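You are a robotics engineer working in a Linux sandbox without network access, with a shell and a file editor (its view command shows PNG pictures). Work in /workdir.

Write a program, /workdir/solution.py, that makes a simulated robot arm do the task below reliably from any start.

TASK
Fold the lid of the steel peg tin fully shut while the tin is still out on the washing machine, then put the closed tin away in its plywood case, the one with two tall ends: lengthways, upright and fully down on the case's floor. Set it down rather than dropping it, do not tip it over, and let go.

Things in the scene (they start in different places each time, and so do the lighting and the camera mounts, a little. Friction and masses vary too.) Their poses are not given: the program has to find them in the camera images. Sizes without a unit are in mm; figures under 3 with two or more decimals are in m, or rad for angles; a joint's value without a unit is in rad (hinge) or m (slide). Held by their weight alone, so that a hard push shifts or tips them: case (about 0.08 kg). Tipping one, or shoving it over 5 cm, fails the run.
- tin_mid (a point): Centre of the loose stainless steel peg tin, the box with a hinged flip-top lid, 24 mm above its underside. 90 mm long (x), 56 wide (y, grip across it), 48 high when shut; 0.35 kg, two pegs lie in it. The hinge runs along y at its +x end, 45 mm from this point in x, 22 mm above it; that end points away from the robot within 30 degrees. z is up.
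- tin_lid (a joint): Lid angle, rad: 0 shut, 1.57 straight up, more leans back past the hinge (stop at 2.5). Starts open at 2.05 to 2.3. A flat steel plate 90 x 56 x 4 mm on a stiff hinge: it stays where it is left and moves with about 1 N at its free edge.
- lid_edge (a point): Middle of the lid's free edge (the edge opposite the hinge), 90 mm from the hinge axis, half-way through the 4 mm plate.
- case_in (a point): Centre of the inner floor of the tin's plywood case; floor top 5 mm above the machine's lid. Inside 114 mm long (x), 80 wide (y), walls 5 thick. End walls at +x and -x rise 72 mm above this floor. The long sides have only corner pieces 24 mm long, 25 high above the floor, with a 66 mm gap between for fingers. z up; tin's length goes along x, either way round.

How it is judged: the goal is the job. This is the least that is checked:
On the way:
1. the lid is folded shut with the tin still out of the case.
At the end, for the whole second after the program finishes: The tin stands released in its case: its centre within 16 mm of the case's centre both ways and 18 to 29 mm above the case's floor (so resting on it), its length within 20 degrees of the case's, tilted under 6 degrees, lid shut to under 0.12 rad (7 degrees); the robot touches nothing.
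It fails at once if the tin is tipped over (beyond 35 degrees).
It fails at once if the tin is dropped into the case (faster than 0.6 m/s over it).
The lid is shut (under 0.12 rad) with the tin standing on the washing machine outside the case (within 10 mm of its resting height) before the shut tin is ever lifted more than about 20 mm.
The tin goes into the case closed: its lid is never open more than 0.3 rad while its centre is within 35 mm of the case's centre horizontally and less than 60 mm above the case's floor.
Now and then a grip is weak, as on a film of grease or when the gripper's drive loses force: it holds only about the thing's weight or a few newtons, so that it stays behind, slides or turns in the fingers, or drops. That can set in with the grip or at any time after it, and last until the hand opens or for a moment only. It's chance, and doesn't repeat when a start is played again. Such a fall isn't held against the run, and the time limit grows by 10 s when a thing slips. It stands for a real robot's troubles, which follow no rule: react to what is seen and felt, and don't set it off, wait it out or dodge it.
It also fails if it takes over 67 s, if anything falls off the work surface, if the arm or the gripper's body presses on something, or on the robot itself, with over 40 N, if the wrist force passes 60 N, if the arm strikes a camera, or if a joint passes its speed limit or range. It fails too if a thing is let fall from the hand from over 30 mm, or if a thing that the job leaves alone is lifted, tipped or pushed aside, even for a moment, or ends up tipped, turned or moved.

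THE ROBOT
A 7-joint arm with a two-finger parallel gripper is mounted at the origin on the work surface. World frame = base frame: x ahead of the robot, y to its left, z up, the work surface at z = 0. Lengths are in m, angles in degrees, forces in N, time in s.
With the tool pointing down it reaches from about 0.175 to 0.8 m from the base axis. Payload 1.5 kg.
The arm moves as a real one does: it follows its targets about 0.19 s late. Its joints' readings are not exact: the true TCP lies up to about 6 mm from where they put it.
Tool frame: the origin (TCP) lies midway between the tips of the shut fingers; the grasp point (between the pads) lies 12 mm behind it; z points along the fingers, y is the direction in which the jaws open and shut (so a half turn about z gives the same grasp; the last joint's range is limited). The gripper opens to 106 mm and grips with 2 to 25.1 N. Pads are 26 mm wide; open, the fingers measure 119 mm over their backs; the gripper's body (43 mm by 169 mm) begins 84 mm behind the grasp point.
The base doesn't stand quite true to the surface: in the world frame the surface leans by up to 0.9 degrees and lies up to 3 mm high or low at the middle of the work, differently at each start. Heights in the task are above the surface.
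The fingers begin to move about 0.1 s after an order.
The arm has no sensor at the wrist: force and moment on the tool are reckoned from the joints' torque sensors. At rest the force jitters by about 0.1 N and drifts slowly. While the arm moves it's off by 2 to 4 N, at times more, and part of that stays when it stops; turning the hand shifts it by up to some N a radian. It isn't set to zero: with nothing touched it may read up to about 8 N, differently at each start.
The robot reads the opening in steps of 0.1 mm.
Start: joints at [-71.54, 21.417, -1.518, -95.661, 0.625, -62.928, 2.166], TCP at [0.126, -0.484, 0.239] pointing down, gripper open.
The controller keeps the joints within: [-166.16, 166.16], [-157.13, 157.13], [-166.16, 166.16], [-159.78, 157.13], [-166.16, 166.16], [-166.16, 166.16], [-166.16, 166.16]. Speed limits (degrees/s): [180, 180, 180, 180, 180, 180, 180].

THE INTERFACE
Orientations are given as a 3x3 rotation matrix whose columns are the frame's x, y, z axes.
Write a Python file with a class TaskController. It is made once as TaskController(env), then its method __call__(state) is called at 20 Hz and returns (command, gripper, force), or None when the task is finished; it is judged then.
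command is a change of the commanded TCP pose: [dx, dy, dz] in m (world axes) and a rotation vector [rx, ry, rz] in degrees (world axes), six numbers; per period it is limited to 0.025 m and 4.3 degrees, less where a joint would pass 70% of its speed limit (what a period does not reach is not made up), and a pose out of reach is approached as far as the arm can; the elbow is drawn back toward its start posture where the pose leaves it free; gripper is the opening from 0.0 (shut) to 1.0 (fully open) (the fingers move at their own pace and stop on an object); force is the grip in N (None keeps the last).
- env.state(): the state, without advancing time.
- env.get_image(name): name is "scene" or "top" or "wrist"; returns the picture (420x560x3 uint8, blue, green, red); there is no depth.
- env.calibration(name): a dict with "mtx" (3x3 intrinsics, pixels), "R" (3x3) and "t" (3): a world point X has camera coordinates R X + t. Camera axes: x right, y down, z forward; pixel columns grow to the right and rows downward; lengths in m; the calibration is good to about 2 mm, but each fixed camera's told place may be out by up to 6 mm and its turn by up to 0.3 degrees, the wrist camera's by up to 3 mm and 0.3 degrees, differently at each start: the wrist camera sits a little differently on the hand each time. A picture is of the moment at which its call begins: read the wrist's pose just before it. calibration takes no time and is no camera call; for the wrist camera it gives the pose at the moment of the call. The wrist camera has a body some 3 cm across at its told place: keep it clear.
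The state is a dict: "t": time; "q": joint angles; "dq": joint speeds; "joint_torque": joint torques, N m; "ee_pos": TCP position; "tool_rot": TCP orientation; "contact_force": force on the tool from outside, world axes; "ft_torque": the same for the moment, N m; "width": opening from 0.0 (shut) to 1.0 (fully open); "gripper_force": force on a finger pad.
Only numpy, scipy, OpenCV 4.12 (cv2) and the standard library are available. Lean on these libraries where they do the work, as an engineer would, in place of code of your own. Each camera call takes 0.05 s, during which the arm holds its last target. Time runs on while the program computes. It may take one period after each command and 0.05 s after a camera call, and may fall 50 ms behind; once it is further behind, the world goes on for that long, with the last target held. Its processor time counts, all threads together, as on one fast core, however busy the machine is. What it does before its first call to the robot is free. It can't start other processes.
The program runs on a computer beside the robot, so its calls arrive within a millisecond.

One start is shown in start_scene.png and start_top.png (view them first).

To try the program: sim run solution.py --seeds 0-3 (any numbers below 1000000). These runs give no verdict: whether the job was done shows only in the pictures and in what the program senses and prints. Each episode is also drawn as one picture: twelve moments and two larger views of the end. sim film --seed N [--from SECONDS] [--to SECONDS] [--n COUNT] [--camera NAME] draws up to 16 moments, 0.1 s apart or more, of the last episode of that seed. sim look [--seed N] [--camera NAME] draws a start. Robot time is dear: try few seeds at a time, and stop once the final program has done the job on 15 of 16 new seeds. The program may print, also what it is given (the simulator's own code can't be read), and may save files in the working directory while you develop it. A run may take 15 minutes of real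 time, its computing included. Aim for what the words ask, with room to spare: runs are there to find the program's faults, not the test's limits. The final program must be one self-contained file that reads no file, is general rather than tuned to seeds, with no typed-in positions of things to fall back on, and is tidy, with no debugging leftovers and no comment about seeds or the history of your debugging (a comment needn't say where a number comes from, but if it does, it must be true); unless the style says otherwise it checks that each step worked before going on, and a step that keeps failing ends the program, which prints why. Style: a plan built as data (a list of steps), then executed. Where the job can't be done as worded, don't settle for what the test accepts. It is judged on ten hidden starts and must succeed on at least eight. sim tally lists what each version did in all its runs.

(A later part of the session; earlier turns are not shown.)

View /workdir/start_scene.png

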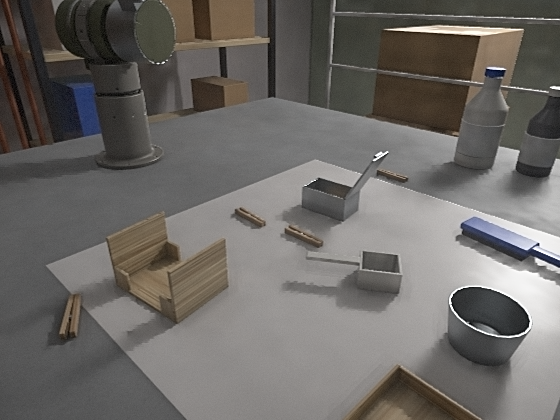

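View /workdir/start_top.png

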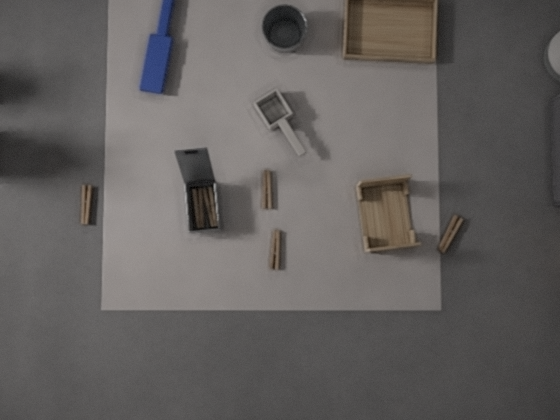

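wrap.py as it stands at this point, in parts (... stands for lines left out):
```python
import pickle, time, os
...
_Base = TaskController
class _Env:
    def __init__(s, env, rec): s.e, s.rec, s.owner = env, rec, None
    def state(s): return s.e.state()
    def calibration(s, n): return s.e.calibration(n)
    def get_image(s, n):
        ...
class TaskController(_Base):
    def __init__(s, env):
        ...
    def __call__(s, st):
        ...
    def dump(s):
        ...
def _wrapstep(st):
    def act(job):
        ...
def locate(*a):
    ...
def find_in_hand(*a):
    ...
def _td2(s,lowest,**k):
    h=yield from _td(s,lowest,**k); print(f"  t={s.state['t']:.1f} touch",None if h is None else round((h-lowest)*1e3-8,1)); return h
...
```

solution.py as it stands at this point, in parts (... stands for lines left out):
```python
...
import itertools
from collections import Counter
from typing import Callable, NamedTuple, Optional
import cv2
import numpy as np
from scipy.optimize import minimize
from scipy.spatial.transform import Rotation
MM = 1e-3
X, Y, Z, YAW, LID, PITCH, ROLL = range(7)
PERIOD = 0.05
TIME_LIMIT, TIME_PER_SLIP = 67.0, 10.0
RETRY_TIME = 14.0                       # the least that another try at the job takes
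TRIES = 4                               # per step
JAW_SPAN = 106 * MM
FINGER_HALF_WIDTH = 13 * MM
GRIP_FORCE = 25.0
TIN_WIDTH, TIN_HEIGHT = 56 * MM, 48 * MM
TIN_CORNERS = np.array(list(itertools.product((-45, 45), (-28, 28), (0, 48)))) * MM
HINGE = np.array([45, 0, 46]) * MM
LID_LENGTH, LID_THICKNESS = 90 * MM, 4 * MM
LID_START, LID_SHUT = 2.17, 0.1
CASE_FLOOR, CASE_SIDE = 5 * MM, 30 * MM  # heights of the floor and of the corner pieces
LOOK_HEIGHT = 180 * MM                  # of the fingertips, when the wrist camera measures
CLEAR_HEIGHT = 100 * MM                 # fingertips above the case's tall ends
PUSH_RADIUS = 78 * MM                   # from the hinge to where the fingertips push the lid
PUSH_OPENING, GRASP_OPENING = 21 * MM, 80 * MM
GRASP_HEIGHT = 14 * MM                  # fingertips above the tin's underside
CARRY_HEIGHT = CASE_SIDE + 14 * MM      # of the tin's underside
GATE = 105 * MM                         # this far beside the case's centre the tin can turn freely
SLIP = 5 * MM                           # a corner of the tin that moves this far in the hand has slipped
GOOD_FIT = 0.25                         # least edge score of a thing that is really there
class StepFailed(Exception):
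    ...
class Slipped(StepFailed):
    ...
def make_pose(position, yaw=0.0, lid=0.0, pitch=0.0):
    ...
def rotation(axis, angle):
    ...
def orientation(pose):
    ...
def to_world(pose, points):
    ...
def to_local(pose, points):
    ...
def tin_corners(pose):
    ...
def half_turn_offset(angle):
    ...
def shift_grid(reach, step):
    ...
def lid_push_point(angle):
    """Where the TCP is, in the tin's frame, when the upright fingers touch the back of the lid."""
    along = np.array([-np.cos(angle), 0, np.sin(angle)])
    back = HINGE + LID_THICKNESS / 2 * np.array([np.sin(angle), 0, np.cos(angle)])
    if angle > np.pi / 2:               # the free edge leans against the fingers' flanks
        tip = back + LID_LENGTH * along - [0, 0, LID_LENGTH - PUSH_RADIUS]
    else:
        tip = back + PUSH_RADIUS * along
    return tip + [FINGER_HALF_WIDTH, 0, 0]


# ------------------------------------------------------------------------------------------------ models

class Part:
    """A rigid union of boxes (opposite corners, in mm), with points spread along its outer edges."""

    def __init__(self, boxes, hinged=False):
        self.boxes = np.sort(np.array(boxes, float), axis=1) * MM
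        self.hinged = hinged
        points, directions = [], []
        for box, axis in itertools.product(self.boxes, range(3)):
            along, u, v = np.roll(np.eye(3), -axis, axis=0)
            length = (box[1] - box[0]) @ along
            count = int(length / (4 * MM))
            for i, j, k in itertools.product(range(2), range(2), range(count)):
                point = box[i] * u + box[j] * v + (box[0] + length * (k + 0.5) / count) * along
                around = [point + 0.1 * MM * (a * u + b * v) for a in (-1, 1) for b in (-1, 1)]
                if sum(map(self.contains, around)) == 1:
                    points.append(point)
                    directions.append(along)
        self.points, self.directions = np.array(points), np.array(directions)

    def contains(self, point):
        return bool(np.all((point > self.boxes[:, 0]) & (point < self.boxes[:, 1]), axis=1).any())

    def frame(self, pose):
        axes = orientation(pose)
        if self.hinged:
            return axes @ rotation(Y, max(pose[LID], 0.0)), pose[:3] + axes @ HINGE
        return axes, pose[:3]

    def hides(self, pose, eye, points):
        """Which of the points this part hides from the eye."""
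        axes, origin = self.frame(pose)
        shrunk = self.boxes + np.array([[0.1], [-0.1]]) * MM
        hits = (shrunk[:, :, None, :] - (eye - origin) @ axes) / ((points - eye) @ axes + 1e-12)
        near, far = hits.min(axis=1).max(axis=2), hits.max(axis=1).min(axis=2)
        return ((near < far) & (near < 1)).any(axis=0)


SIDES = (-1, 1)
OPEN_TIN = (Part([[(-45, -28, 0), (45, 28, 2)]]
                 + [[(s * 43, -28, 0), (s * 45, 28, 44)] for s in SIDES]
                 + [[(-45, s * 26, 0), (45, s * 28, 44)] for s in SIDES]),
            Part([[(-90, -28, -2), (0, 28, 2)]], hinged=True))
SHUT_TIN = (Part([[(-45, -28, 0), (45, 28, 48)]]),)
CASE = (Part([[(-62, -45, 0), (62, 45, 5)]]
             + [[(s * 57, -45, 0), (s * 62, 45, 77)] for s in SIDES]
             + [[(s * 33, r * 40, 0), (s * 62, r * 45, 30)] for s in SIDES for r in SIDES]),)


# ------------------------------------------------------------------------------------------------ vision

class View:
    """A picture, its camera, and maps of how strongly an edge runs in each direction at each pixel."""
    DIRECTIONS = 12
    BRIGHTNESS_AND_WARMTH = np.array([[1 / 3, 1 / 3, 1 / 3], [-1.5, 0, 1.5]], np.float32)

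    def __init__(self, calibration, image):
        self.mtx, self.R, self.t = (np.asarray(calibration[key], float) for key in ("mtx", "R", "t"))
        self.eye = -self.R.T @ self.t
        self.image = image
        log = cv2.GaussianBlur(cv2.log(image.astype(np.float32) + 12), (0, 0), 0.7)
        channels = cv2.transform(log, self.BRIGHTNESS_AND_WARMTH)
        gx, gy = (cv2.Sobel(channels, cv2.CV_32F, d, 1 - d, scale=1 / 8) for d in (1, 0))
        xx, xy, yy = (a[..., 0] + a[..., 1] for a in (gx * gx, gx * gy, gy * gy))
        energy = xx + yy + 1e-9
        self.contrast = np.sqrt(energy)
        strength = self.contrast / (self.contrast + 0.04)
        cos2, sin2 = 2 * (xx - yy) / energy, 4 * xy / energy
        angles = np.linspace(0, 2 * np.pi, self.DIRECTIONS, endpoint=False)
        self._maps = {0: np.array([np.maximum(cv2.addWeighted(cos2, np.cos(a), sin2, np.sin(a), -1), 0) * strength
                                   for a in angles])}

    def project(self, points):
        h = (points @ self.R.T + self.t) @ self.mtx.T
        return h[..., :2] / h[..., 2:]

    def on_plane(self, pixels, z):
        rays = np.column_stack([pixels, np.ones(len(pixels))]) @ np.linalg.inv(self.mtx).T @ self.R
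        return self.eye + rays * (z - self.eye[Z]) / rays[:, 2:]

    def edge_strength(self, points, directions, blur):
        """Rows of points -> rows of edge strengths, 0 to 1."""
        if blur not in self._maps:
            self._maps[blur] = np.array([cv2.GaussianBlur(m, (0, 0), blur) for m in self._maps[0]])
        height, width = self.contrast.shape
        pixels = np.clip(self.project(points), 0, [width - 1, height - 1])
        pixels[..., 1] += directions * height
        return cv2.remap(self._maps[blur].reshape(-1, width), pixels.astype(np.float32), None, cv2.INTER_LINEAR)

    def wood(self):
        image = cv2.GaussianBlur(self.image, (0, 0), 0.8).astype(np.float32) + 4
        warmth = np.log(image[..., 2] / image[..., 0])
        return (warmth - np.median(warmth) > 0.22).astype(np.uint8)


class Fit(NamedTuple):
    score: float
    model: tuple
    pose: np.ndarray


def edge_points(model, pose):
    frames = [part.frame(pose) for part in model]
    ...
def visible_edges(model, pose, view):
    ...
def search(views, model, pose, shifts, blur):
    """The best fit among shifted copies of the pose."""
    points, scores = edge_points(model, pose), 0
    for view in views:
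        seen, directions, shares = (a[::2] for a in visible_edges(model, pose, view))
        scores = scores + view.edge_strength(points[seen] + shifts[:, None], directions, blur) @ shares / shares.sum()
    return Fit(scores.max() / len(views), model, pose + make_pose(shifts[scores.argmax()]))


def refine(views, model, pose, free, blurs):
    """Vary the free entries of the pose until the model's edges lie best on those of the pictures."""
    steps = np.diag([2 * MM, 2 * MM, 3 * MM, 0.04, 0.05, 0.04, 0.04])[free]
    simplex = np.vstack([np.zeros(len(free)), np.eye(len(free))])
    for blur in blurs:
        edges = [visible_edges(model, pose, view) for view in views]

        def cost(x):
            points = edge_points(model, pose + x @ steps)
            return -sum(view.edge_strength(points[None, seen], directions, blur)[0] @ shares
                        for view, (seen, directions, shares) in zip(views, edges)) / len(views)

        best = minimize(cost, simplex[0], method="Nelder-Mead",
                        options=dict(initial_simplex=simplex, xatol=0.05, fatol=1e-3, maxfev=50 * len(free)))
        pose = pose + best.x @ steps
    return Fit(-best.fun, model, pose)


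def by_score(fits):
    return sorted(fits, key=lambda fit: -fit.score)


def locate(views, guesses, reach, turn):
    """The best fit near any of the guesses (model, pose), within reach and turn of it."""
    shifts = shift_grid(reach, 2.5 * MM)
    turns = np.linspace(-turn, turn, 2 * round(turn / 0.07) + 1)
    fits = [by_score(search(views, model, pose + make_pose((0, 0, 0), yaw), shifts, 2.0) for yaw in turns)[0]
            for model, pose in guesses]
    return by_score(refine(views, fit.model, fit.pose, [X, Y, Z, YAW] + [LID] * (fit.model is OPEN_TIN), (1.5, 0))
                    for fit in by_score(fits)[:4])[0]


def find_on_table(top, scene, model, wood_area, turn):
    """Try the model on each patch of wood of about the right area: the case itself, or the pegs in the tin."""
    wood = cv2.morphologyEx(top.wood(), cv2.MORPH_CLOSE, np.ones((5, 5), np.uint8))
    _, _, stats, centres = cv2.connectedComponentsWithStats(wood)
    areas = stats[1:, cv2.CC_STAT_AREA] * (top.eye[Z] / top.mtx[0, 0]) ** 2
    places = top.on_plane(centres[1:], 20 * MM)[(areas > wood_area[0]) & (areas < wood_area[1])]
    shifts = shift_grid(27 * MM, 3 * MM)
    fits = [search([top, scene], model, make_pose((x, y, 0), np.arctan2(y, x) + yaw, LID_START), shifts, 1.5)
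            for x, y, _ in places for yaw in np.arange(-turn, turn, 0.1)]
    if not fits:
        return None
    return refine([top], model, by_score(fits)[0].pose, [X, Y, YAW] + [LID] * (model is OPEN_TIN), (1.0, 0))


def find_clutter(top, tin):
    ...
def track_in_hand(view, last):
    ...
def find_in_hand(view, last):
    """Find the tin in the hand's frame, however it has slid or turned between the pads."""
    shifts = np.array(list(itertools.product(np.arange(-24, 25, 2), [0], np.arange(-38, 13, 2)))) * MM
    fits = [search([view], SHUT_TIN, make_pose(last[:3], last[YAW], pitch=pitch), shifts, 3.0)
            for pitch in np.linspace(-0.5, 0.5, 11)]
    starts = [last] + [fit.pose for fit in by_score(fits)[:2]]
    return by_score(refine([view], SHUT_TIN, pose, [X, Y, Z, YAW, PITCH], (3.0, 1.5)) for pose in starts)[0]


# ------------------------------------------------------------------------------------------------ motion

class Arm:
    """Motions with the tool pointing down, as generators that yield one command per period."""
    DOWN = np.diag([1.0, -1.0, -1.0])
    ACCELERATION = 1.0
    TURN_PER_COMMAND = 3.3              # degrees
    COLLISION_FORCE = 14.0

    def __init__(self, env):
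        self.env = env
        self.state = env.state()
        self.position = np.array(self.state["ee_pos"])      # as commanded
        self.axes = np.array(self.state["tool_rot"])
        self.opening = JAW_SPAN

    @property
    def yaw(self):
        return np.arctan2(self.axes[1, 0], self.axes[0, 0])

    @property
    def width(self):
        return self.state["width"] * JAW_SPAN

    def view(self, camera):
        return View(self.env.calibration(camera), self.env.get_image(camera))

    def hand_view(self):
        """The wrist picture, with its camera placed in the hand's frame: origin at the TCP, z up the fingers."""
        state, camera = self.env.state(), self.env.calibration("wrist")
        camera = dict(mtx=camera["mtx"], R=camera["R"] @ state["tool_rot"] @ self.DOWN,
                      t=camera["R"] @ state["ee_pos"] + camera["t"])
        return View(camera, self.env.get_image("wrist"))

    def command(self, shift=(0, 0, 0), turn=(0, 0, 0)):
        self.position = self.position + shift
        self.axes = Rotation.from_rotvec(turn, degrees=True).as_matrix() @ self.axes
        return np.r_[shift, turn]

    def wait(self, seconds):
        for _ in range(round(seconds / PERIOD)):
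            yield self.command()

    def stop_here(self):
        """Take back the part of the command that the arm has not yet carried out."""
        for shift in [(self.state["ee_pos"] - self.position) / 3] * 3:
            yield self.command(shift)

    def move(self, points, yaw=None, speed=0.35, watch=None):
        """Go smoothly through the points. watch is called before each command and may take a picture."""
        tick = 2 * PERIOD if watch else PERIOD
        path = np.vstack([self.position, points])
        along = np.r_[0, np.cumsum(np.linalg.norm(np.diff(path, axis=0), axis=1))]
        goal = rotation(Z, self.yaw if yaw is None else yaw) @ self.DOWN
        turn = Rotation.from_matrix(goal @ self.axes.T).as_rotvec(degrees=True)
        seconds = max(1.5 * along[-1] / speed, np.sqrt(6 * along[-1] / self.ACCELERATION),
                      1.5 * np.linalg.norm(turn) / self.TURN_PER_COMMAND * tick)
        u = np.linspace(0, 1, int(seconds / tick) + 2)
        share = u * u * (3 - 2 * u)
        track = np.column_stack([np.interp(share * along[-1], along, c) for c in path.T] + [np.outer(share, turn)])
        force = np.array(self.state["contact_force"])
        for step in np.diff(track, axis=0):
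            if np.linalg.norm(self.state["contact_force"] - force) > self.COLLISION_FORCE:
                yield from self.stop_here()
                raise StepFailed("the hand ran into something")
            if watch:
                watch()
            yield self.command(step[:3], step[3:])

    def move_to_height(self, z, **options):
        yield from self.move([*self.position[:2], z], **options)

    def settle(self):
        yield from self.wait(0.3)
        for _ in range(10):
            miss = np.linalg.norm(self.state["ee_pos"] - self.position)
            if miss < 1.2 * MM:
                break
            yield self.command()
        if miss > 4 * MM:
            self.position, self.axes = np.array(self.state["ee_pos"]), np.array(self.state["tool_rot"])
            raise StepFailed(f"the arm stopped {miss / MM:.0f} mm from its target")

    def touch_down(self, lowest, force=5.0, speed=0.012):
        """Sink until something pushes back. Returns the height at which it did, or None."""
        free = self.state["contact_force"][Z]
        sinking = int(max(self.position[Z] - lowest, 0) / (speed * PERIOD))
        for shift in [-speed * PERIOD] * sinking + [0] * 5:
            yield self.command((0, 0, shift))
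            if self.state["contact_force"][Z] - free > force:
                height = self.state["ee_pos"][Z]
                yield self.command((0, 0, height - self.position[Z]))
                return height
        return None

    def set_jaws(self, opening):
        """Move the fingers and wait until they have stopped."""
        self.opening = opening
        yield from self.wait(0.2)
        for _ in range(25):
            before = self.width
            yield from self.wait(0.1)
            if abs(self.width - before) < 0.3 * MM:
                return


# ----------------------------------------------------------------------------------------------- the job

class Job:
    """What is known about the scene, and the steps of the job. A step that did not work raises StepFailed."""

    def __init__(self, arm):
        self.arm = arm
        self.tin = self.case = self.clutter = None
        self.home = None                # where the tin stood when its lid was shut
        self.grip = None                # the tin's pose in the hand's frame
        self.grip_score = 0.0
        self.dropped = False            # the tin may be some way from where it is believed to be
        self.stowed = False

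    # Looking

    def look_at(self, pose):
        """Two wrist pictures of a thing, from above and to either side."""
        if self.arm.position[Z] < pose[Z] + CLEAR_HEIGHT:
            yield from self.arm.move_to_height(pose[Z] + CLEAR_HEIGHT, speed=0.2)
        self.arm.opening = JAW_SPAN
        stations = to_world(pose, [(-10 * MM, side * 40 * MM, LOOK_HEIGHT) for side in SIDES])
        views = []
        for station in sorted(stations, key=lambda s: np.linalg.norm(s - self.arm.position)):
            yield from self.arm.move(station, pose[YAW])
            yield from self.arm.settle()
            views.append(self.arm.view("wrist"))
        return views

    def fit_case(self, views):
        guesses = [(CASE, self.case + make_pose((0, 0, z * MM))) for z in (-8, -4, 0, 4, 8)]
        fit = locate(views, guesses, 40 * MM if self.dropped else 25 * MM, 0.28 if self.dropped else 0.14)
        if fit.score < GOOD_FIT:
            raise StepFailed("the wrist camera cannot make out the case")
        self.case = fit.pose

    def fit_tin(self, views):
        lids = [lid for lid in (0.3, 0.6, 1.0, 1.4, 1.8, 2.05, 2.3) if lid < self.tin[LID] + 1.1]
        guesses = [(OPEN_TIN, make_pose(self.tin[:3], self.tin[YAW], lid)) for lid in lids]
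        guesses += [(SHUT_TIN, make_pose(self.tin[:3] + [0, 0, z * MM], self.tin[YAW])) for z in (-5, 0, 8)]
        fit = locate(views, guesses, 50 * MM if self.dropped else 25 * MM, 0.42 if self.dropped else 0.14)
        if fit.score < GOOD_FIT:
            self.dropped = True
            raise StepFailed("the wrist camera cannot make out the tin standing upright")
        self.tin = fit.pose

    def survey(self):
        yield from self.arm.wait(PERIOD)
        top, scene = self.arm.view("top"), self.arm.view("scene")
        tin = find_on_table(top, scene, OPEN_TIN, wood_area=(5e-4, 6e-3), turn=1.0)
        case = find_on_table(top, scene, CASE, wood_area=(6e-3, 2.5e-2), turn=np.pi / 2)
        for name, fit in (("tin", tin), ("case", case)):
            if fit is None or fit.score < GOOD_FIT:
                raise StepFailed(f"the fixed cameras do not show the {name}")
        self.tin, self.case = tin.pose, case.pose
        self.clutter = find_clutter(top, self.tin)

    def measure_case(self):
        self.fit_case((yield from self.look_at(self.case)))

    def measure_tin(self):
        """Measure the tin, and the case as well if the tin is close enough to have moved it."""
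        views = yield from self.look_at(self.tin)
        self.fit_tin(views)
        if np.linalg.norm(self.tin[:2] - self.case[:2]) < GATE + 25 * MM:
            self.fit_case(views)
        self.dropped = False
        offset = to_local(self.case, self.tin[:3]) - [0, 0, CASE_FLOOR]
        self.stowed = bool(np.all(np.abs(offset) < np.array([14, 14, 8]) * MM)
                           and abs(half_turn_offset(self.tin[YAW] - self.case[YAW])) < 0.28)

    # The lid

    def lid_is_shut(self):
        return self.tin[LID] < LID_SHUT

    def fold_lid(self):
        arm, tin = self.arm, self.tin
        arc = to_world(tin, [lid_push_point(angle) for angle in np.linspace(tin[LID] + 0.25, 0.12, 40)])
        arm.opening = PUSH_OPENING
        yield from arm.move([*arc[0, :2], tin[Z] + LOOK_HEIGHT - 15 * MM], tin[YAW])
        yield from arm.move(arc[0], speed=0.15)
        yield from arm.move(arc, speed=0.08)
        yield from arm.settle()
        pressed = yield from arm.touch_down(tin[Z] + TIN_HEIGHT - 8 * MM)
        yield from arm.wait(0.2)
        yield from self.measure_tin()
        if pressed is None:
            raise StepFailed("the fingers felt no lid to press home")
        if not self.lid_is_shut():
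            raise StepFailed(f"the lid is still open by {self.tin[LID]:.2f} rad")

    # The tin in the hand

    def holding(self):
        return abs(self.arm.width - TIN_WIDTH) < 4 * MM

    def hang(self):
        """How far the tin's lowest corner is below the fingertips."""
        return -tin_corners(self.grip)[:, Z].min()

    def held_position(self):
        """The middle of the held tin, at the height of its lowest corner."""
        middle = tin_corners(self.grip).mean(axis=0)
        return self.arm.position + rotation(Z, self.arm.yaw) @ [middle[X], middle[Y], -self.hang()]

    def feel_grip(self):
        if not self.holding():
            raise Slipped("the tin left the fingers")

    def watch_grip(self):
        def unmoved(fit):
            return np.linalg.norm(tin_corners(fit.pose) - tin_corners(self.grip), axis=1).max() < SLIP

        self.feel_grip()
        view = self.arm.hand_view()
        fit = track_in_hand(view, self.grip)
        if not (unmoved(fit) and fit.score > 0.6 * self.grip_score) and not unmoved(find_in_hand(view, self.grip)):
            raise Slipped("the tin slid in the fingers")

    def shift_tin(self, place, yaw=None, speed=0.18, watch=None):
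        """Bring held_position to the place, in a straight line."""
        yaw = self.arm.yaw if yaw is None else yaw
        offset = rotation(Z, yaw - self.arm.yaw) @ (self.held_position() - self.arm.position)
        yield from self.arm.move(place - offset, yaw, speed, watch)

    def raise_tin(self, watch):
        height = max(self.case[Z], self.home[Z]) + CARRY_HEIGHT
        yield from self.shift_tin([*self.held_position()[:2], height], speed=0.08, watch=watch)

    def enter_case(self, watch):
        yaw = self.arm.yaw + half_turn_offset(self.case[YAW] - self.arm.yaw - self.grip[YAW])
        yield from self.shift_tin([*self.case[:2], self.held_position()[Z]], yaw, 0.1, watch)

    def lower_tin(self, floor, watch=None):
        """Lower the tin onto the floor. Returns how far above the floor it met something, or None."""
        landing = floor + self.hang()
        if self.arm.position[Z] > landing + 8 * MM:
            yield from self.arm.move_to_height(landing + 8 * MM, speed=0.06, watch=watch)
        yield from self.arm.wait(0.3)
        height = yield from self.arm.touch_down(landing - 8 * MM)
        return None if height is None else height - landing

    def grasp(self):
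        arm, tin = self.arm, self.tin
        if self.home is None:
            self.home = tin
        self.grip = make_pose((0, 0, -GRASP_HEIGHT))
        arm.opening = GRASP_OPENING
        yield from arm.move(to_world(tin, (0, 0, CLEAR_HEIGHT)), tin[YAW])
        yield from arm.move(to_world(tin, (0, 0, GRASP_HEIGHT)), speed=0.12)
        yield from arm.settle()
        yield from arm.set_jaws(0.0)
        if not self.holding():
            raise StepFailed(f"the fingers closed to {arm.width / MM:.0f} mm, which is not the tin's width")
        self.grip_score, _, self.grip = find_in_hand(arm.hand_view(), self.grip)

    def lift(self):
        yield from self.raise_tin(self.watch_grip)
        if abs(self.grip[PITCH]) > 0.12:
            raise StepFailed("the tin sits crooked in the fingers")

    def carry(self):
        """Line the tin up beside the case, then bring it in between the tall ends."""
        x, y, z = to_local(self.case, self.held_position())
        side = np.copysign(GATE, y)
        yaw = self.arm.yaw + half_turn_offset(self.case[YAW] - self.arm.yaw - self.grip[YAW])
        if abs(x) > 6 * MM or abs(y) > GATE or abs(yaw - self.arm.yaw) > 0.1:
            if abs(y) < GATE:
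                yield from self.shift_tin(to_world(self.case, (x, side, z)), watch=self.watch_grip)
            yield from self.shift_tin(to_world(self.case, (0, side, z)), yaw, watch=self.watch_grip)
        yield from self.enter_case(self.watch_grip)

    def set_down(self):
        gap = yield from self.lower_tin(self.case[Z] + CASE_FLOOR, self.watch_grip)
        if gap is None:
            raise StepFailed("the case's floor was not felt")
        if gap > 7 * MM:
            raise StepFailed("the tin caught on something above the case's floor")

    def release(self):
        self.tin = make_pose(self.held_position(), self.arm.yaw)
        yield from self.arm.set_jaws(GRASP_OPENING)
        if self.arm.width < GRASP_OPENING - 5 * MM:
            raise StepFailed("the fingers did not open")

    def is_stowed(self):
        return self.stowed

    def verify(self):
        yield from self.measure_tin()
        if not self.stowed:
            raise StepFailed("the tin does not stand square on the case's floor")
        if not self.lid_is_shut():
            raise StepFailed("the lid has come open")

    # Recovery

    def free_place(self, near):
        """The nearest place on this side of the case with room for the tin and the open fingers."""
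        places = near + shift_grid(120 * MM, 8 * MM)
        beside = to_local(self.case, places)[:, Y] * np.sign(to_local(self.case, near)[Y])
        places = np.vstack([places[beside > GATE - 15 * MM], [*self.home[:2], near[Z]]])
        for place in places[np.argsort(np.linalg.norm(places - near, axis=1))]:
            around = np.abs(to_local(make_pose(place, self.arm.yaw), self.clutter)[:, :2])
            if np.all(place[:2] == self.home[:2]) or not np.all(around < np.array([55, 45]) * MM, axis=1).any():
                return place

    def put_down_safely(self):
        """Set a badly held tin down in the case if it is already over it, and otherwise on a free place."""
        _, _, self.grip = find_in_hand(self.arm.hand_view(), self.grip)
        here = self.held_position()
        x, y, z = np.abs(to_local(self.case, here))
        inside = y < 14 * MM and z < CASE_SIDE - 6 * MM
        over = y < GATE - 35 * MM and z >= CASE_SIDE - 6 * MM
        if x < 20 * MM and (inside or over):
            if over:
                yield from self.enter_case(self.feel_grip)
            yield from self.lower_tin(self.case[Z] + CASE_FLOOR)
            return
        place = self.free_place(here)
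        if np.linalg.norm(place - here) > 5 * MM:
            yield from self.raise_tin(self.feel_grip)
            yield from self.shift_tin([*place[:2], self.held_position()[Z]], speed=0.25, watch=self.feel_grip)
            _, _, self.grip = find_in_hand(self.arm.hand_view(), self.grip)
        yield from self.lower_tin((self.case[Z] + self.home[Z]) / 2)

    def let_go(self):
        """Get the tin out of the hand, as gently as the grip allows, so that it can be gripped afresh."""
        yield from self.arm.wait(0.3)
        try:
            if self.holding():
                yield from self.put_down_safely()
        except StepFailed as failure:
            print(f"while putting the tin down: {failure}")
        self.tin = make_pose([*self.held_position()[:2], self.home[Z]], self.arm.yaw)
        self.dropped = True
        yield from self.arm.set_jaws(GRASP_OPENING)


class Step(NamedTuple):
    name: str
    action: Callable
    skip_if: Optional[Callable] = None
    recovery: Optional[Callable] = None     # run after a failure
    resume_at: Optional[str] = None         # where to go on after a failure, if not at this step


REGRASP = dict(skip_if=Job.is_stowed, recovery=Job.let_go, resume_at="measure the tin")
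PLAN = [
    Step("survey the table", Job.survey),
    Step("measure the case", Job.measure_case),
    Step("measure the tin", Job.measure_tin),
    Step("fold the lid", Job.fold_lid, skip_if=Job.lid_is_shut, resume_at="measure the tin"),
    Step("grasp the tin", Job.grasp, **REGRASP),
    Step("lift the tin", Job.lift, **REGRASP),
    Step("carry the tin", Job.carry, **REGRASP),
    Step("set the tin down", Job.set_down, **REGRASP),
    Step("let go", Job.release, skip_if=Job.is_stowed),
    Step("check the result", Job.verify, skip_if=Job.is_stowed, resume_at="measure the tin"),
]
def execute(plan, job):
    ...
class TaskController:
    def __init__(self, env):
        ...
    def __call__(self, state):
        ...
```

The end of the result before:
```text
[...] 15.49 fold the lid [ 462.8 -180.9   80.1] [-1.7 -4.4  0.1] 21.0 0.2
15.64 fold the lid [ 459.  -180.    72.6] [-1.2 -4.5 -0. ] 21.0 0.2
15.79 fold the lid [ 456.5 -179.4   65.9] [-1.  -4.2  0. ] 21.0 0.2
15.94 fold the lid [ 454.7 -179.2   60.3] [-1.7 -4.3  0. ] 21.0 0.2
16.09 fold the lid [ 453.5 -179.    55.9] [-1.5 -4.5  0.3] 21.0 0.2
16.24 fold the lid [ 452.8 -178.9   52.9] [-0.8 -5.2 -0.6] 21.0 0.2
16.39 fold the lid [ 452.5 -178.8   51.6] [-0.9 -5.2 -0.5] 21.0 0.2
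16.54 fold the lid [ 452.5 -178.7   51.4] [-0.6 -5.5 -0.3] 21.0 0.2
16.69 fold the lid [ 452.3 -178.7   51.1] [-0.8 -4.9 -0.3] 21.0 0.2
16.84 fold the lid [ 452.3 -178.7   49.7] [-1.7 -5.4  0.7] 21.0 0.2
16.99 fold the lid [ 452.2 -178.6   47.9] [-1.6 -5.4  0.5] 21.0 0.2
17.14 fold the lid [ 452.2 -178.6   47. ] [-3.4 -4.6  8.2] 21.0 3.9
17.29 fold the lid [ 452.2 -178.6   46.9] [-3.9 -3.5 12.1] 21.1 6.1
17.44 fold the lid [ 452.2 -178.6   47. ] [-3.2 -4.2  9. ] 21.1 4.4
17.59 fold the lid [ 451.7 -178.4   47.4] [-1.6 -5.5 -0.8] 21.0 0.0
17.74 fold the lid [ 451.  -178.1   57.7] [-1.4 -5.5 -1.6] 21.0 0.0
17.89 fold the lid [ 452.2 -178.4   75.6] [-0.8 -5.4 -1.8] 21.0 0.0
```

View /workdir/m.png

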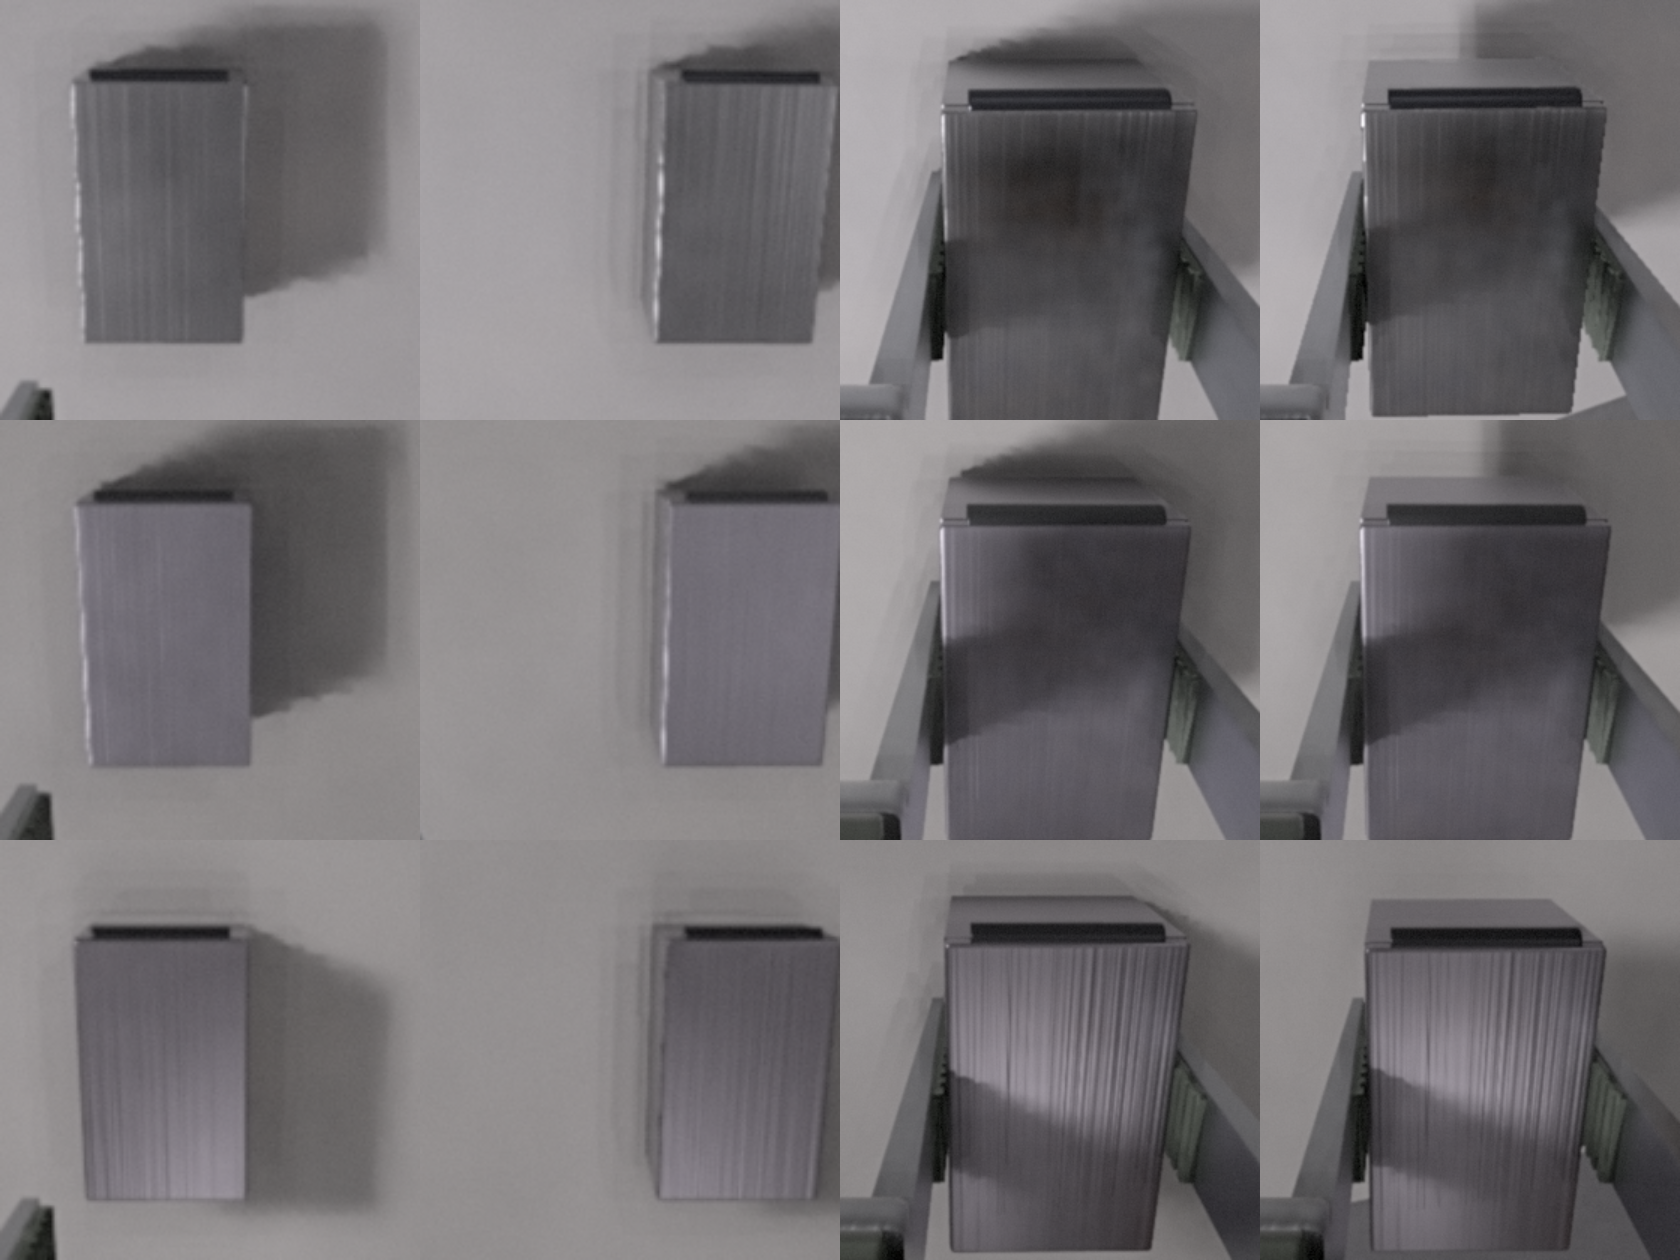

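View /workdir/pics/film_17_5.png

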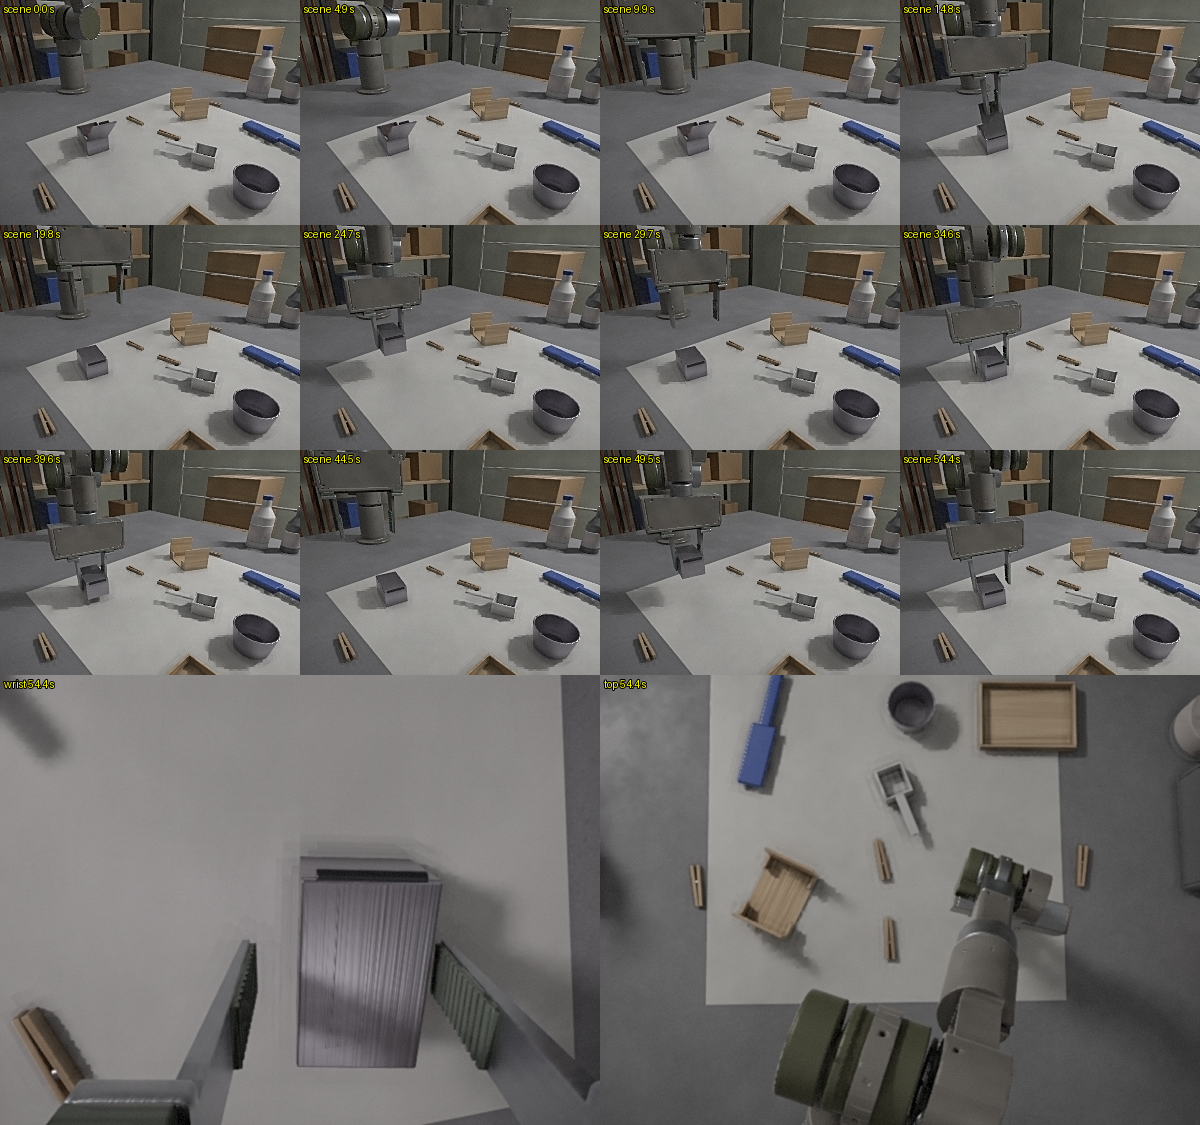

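```bash
cd /workdir; cat > t7.py <<'E'
import solution as V,dbg,pickle,numpy as np,cv2,glob
np.set_printoptions(precision=4,suppress=True,linewidth=150)
def hv(c,im,st): return V.View(dict(mtx=c['mtx'],R=c['R']@st['tool_rot']@V.Arm.DOWN,t=c['R']@st['ee_pos']+c['t']),im)
R=[pickle.load(open(f,'rb')) for f in sorted(glob.glob('data/r_*'))]
H=[]
for r in R:
    H+=[hv(c,im,st) for n,c,im,st,tag in r['views'] if n=='wrist' and tag in('lift','lift the tin')][:1]
for xb in (47,48,49,50):
  for w in (22,23):
    m=(V.Part([[(-45,-28,0),(45,28,48)],[(44,-w,45.8),(xb,w,46.2)]]),)
    F=[V.by_score(V.refine([v],m,V.make_pose((x,0,z)),[0,1,2,3,5],(3.,1.5,0)) for x in(-.003,0,.003) for z in (-.014,-.009))[0] for v in H]
    print(xb,w,np.round([f.score for f in F],3),np.round([f.pose[5] for f in F],3))
E
OMP_NUM_THREADS=1 python3 t7.py
```

```text
47 22 [0.619 0.662 0.468 0.649 0.51 ] [-0.006  0.023  0.002  0.038  0.022]
47 23 [0.616 0.662 0.465 0.628 0.494] [-0.006  0.024 -0.001  0.048  0.058]
48 22 [0.592 0.633 0.496 0.651 0.507] [ 0.007 -0.012  0.006  0.004  0.054]
48 23 [0.595 0.627 0.474 0.622 0.525] [0.013 0.002 0.059 0.021 0.054]
49 22 [0.609 0.675 0.549 0.682 0.554] [ 0.011 -0.027  0.033  0.001  0.035]
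49 23 [0.619 0.658 0.541 0.679 0.573] [ 0.015 -0.022  0.034  0.033  0.03 ]
50 22 [0.597 0.666 0.534 0.659 0.526] [-0.008 -0.033  0.021 -0.015  0.02 ]
50 23 [0.599 0.66  0.536 0.668 0.543] [-0.007 -0.031  0.023  0.025  0.018]
```

```bash
cd /workdir; python3 - <<'E'
s=open('solution.py').read()
s=s.replace('''SIDES = (-1, 1)
OPEN_TIN = (Part([[(-45, -28, 0), (45, 28, 2)]]''','''SIDES = (-1, 1)
HINGE_BARREL = [(44, -22, 45.8), (49, 22, 46.2)]    # its outline from above
OPEN_TIN = (Part([[(-45, -28, 0), (45, 28, 2)], HINGE_BARREL]''')
s=s.replace("SHUT_TIN = (Part([[(-45, -28, 0), (45, 28, 48)]]),)","SHUT_TIN = (Part([[(-45, -28, 0), (45, 28, 48)], HINGE_BARREL]),)")
open('solution.py','w').write(s)
E
cat > t8.py <<'E'
import solution as V,dbg,pickle,numpy as np,cv2,glob,sys
np.set_printoptions(precision=4,suppress=True,linewidth=150)
def hv(c,im,st): return V.View(dict(mtx=c['mtx'],R=c['R']@st['tool_rot']@V.Arm.DOWN,t=c['R']@st['ee_pos']+c['t']),im)
for f in sorted(glob.glob('data/r_*'))[1:]:
    r=pickle.load(open(f,'rb'));print(f)
    W=[x for x in r['views'] if x[0]=='wrist']
    for k,(n,c,im,st,tag) in enumerate(W):
        if tag=='grasp the tin' or (tag in('lift the tin','carry the tin','set the tin down') and k%9==0):
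            F=V.find_in_hand(hv(c,im,st),V.make_pose((0,0,-.014)));print('  ',tag,round(F.score,2),F.pose[[0,1,2,3,5]])
    for T in('fold the lid','check the result'):
        A=[x for x in W if x[4]==T][:2]
        if not A: continue
        vs=[V.View(x[1],x[2]) for x in A];p=(A[0][3]['ee_pos']+A[1][3]['ee_pos'])/2;Rt=A[0][3]['tool_rot'];yaw=np.arctan2(Rt[1,0],Rt[0,0])
        g=V.make_pose(p+[.01*np.cos(yaw),.01*np.sin(yaw),-.18],yaw)
        F=V.locate(vs,[(V.SHUT_TIN,g+V.make_pose((0,0,z))) for z in(-.005,0,.008)],.025,.14);print(T,round(F.score,3),F.pose[:4],g[2])
        print([round(V.locate(vs,[(V.OPEN_TIN,g+V.make_pose((0,0,0),0,l))],.025,.14).score,3) for l in(.3,.6)],
         [round(V.by_score(V.refine(vs,V.OPEN_TIN,F.pose+V.make_pose((0,0,z),0,l),[0,1,2,3],(1.5,0)) for z in(0,-.005,-.01))[0].score,3) for l in(0,.05,.1,.15,.2,.3)])
E
OMP_NUM_THREADS=1 python3 t8.py
```

```text
data/r_221957862.pkl
   grasp the tin 0.55 [ 0.0007 -0.0001 -0.0126  0.0021 -0.0157]
   lift the tin 0.55 [ 0.0011 -0.0001 -0.0122  0.0006 -0.0205]
   carry the tin 0.53 [ 0.001  -0.     -0.0122  0.0001 -0.0192]
   carry the tin 0.52 [ 0.0008 -0.0001 -0.0124 -0.0003 -0.0168]
   carry the tin 0.53 [ 0.0008 -0.0002 -0.0124  0.0005 -0.0178]
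   carry the tin 0.53 [ 0.0008 -0.0002 -0.0123  0.0013 -0.0173]
   set the tin down 0.55 [ 0.0011  0.     -0.0121 -0.     -0.0213]
fold the lid 0.618 [ 0.4709 -0.177  -0.0044  0.082 ] -0.004430632915248228
[np.float64(0.556), np.float64(0.56)] [np.float64(0.551), np.float64(0.554), np.float64(0.543), np.float64(0.535), np.float64(0.523), np.float64(0.503)]
check the result 0.672 [ 0.4622  0.1419  0.0033 -0.3324] 0.0030309266312571748
[np.float64(0.586), np.float64(0.587)] [np.float64(0.661), np.float64(0.655), np.float64(0.645), np.float64(0.634), np.float64(0.626), np.float64(0.603)]
data/r_221958821.pkl
   grasp the tin 0.45 [-0.0015 -0.0003 -0.0083 -0.0064  0.0335]
   lift the tin 0.45 [-0.0017 -0.0003 -0.0083 -0.0059  0.0378]
   carry the tin 0.47 [ 0.0004 -0.0003 -0.0083 -0.0018  0.0025]
   carry the tin 0.48 [ 0.0006 -0.0003 -0.0083 -0.0001 -0.0003]
   carry the tin 0.49 [ 0.0006 -0.0002 -0.0081 -0.0001  0.0009]
   carry the tin 0.49 [ 0.0005 -0.0002 -0.0084 -0.0017  0.0015]
   set the tin down 0.49 [ 0.0004 -0.0001 -0.0082 -0.0029  0.0026]
fold the lid 0.596 [ 0.5281  0.1641  0.     -0.4086] -0.002429651408958955
[np.float64(0.575), np.float64(0.488)] [np.float64(0.575), np.float64(0.575), np.float64(0.568), np.float64(0.555), np.float64(0.542), np.float64(0.519)]
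check the result 0.651 [ 0.517  -0.1808  0.0048 -0.3098] 0.0036773852549774055
[np.float64(0.642), np.float64(0.644)] [np.float64(0.641), np.float64(0.633), np.float64(0.617), np.float64(0.605), np.float64(0.611), np.float64(0.57)]
data/r_221971781.pkl
   grasp the tin 0.57 [-0.0005 -0.0013 -0.0113 -0.0026  0.0108]
   lift the tin 0.57 [-0.0002 -0.0013 -0.011  -0.0007  0.0065]
   lift the tin 0.54 [ 0.0002 -0.0012 -0.0111  0.0013  0.0001]
   grasp the tin 0.57 [-0.0011 -0.0011 -0.0123 -0.0006 -0.0022]
   lift the tin 0.57 [-0.0012 -0.0011 -0.0123 -0.0008 -0.0011]
   lift the tin 0.54 [-0.001  -0.0011 -0.0123 -0.0006 -0.0053]
   grasp the tin 0.57 [-0.0017 -0.0012 -0.0127  0.0025  0.0029]
   lift the tin 0.57 [-0.0025 -0.0014 -0.0132 -0.0025  0.0138]
   lift the tin 0.54 [-0.0016 -0.0012 -0.0126 -0.0016  0.0014]
fold the lid 0.646 [ 0.4643 -0.18   -0.0081 -0.225 ] -0.0066050816153992165
[np.float64(0.605), np.float64(0.612)] [np.float64(0.613), np.float64(0.606), np.float64(0.597), np.float64(0.588), np.float64(0.577), np.float64(0.558)]
data/r_221981092.pkl
   grasp the tin 0.46 [-0.0017 -0.0009 -0.0056 -0.0037  0.0323]
   lift the tin 0.46 [-0.0022 -0.001  -0.0059 -0.0032  0.0398]
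   lift the tin 0.47 [ 0.0006 -0.0009 -0.0058  0.0056 -0.005 ]
   grasp the tin 0.52 [-0.0032 -0.0013 -0.0122  0.0045  0.0296]
   lift the tin 0.52 [-0.0032 -0.0012 -0.0122  0.0055  0.0286]
   carry the tin 0.51 [-0.0008 -0.0008 -0.0102  0.0095 -0.0019]
   carry the tin 0.52 [-0.0007 -0.0008 -0.0103  0.0104 -0.0023]
   carry the tin 0.52 [-0.0008 -0.0008 -0.0105  0.0118 -0.0019]
   carry the tin 0.54 [-0.0011 -0.0009 -0.0107  0.0109  0.0015]
   set the tin down 0.55 [-0.0012 -0.0008 -0.0107  0.0092  0.0035]
fold the lid 0.598 [ 0.4726  0.1456 -0.0021 -0.4121] 0.0010388800284904243
[np.float64(0.563), np.float64(0.558)] [np.float64(0.565), np.float64(0.561), np.float64(0.545), np.float64(0.546), np.float64(0.541), np.float64(0.53)]
check the result 0.653 [ 0.5123 -0.1532  0.0017 -0.4364] -0.0002729964763423798
[np.float64(0.591), np.float64(0.598)] [np.float64(0.648), np.float64(0.637), np.float64(0.628), np.float64(0.618), np.float64(0.608), np.float64(0.596)]
```

```bash
cd /workdir; python3 - <<'E'
s=open('solution.py').read()
def rep(a,b):
    global s
    assert s.count(a)==1,a
    s=s.replace(a,b)
rep(s[s.index("    def settle(self):"):s.index("    def touch_down")],'''    def settle(self):
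        """Let the arm come to rest in free space, and take its reading there as the commanded pose."""
        yield from self.wait(0.3)
        for _ in range(10):
            before = np.array(self.state["ee_pos"])
            yield self.command()
            if np.linalg.norm(self.state["ee_pos"] - before) < 0.2 * MM:
                break
        miss = np.linalg.norm(self.state["ee_pos"] - self.position)
        self.position, self.axes = np.array(self.state["ee_pos"]), np.array(self.state["tool_rot"])
        if miss > 20 * MM:
            raise StepFailed(f"the arm stopped {miss / MM:.0f} mm from its target")

''')
rep(s[s.index("        lids = [lid for"):s.index("        if fit.score < GOOD_FIT:\n            self.dropped")],'''        place, yaw = self.tin[:3], self.tin[YAW]
        bounds = (50 * MM, 0.42) if self.dropped else (25 * MM, 0.14)
        lids = [lid for lid in (0.3, 0.6, 1.0, 1.4, 1.8, 2.05, 2.3) if lid < self.tin[LID] + 1.1]
        ajar = locate(views, OPEN_TIN, [make_pose(place, yaw, lid) for lid in lids], *bounds)
        shut = locate(views, SHUT_TIN, [make_pose(place + [0, 0, z * MM], yaw) for z in (-5, 0, 8)], *bounds)
        fit = ajar if ajar.pose[LID] > LID_SHUT and ajar.score > shut.score else shut
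''')
rep(s[s.index("        guesses = [(CASE,"):s.index("        if fit.score < GOOD_FIT:\n            raise StepFailed(\"the wrist camera cannot make out the case")],'''        bounds = (40 * MM, 0.28) if self.dropped else (25 * MM, 0.14)
        fit = locate(views, CASE, [self.case + make_pose((0, 0, z * MM)) for z in (-8, -4, 0, 4, 8)], *bounds)
''')
rep(s[s.index("def locate("):s.index("def find_on_table")],'''def locate(views, model, guesses, reach, turn):
    """The best fit within reach and turn of any of the guessed poses."""
    shifts = shift_grid(reach, 2.5 * MM)
    turns = np.linspace(-turn, turn, 2 * round(turn / 0.07) + 1)
    fits = [by_score(search(views, model, pose + make_pose((0, 0, 0), yaw), shifts, 2.0) for yaw in turns)[0]
            for pose in guesses]
    free = [X, Y, Z, YAW] + [LID] * (model is OPEN_TIN)
    return by_score(refine(views, model, fit.pose, free, (1.5, 0)) for fit in by_score(fits)[:3])[0]


''')
rep("    score: float\n    model: tuple\n","    score: float\n")
rep("len(views), model, pose + make","len(views), pose + make")
rep("Fit(-best.fun, model, pose)","Fit(-best.fun, pose)")
rep("self.grip_score, _, self.grip =","self.grip_score, self.grip =")
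s=s.replace("_, _, self.grip = find_in_hand(self.arm.hand_view(), self.grip)","self.grip = find_in_hand(self.arm.hand_view(), self.grip).pose")
rep('''        offset = to_local(self.case, self.tin[:3]) - [0, 0, CASE_FLOOR]
        self.stowed = bool(np.all(np.abs(offset) < np.array([14, 14, 8]) * MM)
                           and abs(half_turn_offset(self.tin[YAW] - self.case[YAW])) < 0.28)
''','''        x, y, z = to_local(self.case, self.tin[:3])
        self.stowed = (max(abs(x), abs(y)) < 14 * MM and z < CASE_FLOOR + 7 * MM
                       and abs(half_turn_offset(self.tin[YAW] - self.case[YAW])) < 0.28)
''')
rep("        return self.tin[LID] < LID_SHUT\n","        return self.tin[LID] < LID_SHUT and not self.lid_in_doubt\n")
rep("        self.stowed = False\n","        self.lid_in_doubt = False\n        self.stowed = False\n")
rep("tin[LID] + 0.25, 0.12, 40","tin[LID] + 0.25, 0.16, 40")
rep('''        yield from arm.settle()
        pressed = yield from arm.touch_down(tin[Z] + TIN_HEIGHT - 8 * MM)
''','''        yield from arm.wait(0.2)
        pressed = yield from arm.touch_down(tin[Z] + TIN_HEIGHT - 8 * MM)
        self.lid_in_doubt = pressed is None
''')
rep('''        if abs(self.grip[PITCH]) > 0.12:
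            raise StepFailed("the tin sits crooked in the fingers")''','''        if abs(self.grip[PITCH]) > LID_SHUT:
            self.lid_in_doubt = self.grip[PITCH] > 0    # a lid left ajar slopes this way too
            raise StepFailed("the tin's top is not level in the fingers")''')
rep("def lower_tin(self, floor, watch=None):","def lower_tin(self, floor, speed=0.035, watch=None):")
rep("landing + 8 * MM, speed=0.06, watch=watch)","landing + 8 * MM, speed=speed, watch=watch)")
rep("touch_down(landing - 8 * MM)","touch_down(floor + 2 * MM)")
rep("self.case[Z] + CASE_FLOOR, self.watch_grip)","self.case[Z] + CASE_FLOOR, 0.06, self.watch_grip)")
rep('''        place = self.free_place(here)
        if np.linalg.norm(place - here) > 5 * MM:''','''        place = self.free_place(here)
        if np.linalg.norm(place - here) > 8 * MM:''')
open('solution.py','w').write(s)
s=open('wrap.py').read()
s=s.replace("f.model","a[1]").replace("round((h-lowest)*1e3-8,1)","round((h-lowest)*1e3,1)")
open('wrap.py','w').write(s)
E
cat solution.py wrap.py > dev.py; time sim run dev.py --seeds 5-8
```

```text
seed 5: ran (50.0 s, 4.85 s of it while the program computed)
  peaks (forces smoothed over 0.04 s; joint_speed as a share of its limit): {'wrist_N': 10.11, 'joint_speed': 0.31}
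  printed:
      measure the case: case 0.57 [ 0.5212  0.1853  0.0016 -0.4466  2.17  ]
      measure the tin: open 0.66 [ 0.4711 -0.1829 -0.0062 -0.2162  2.301 ]
      measure the tin: shut 0.56 [ 0.4678 -0.183  -0.0208 -0.201   0.    ]
      t=17.0 touch 13.4
      fold the lid: open 0.61 [ 0.464  -0.1804 -0.0053 -0.2214  0.0347]
      fold the lid: shut 0.65 [ 0.4638 -0.18   -0.0082 -0.2234  0.    ]
      grip 0.57 [-0.0012 -0.0014 -0.0108  0.0034  0.0068]
      inhand 0.56 [-0.0017 -0.0012 -0.0209 -0.0047  0.0104]
    23.7 s, lift the tin: the tin slid in the fingers
      inhand 0.53 [-0.0208 -0.0011 -0.036   0.0072  0.3116]
      inhand 0.55 [-0.0007 -0.0012 -0.0224 -0.0021 -0.0052]
      t=29.5 touch 18.7
      measure the tin: open 0.58 [ 0.4759 -0.1832 -0.0094 -0.2291  0.0524]
      measure the tin: shut 0.62 [ 0.4763 -0.1832 -0.0082 -0.2302  0.    ]
      grip 0.57 [-0.0015 -0.0014 -0.0111 -0.0011  0.0093]
      t=44.3 touch 7.4
      check the result: open 0.59 [ 0.5265  0.1835  0.0017 -0.4443  0.1225]
      check the result: shut 0.64 [ 0.5232  0.1851  0.0043 -0.4426  0.    ]
      check the result: case 0.56 [ 0.521   0.1849  0.0019 -0.4503  2.17  ]
    The shut tin stands in its case.
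    saved data/r_222137040.pkl
seed 6: ran (33.79 s, 2.99 s of it while the program computed)
  peaks (forces smoothed over 0.04 s; joint_speed as a share of its limit): {'wrist_N': 8.52, 'joint_speed': 0.17}
  printed:
      measure the case: case 0.58 [ 0.5439 -0.1614  0.0045 -0.1609  2.17  ]
      measure the tin: open 0.59 [ 0.4997  0.1486  0.0051 -0.1243  2.0683]
      measure the tin: shut 0.58 [ 0.4927  0.1487 -0.0135 -0.1203  0.    ]
      t=15.3 touch 8.1
      fold the lid: open 0.56 [ 0.498   0.1488  0.0031 -0.1248  0.0317]
      fold the lid: shut 0.58 [ 0.4982  0.1489  0.0049 -0.1237  0.    ]
      grip 0.52 [-0.0024 -0.0013 -0.0149  0.004   0.0322]
      t=28.3 touch 11.4
      check the result: open 0.69 [ 0.5457 -0.162   0.0077 -0.1638  0.0108]
      check the result: shut 0.70 [ 0.546  -0.1621  0.0083 -0.1641  0.    ]
      check the result: case 0.61 [ 0.5439 -0.1615  0.005  -0.162   2.17  ]
    The shut tin stands in its case.
    saved data/r_222119156.pkl
seed 7: ran (35.14 s, 3.04 s of it while the program computed)
  peaks (forces smoothed over 0.04 s; joint_speed as a share of its limit): {'wrist_N': 11.0, 'joint_speed': 0.22}
  printed:
      measure the case: case 0.56 [0.5039 0.1944 0.0063 0.3317 2.17  ]
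      measure the tin: open 0.59 [ 0.4875 -0.1406 -0.0015 -0.2751  2.1792]
      measure the tin: shut 0.56 [ 0.4834 -0.14   -0.0176 -0.2676  0.    ]
      t=16.4 touch 11.3
      fold the lid: open 0.58 [ 0.4866 -0.1409 -0.0106 -0.2418  0.1132]
      fold the lid: shut 0.59 [ 0.4878 -0.1404 -0.0005 -0.2592  0.    ]
      grip 0.52 [-0.001   0.0002 -0.014   0.0038  0.0091]
      t=29.6 touch 9.6
      check the result: open 0.64 [ 0.5047  0.1949  0.0087  0.3312 -0.0345]
      check the result: shut 0.67 [0.5047 0.1948 0.0083 0.3309 0.    ]
      check the result: case 0.54 [0.5038 0.194  0.0066 0.3289 2.17  ]
    The shut tin stands in its case.
    saved data/r_222121144.pkl
seed 8: ran (34.17 s, 3.12 s of it while the program computed)
  peaks (forces smoothed over 0.04 s; joint_speed as a share of its limit): {'wrist_N': 10.94, 'joint_speed': 0.2}
  printed:
      measure the case: case 0.57 [ 0.5335 -0.1798  0.0012 -0.1248  2.17  ]
      measure the tin: open 0.60 [ 0.4804  0.201  -0.001   0.2998  2.1696]
      measure the tin: shut 0.55 [ 0.475   0.1996 -0.0162  0.2959  0.    ]
      t=15.4 touch 10.7
      fold the lid: open 0.58 [ 0.4785  0.2006 -0.0077  0.2864  0.0676]
      fold the lid: shut 0.62 [0.4796 0.2016 0.0001 0.2943 0.    ]
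      grip 0.55 [-0.0004  0.0011 -0.0135 -0.0037 -0.0011]
      t=28.7 touch 11.4
      check the result: open 0.65 [ 0.5289 -0.1805 -0.0191 -0.1181  0.4241]
      check the result: shut 0.70 [ 0.5336 -0.1805  0.0059 -0.1284  0.    ]
      check the result: case 0.60 [ 0.5337 -0.1796  0.0017 -0.1227  2.17  ]
    The shut tin stands in its case.
    saved data/r_222134238.pkl
seed 5 drawn, picture: /workdir/pics/film_21_5.png
seed 6 drawn, picture: /workdir/pics/film_21_6.png
seed 7 drawn, picture: /workdir/pics/film_21_7.png
seed 8 drawn, picture: /workdir/pics/film_21_8.png
4 run

real	0m56.371s
user	0m0.025s
sys	0m0.008s
```

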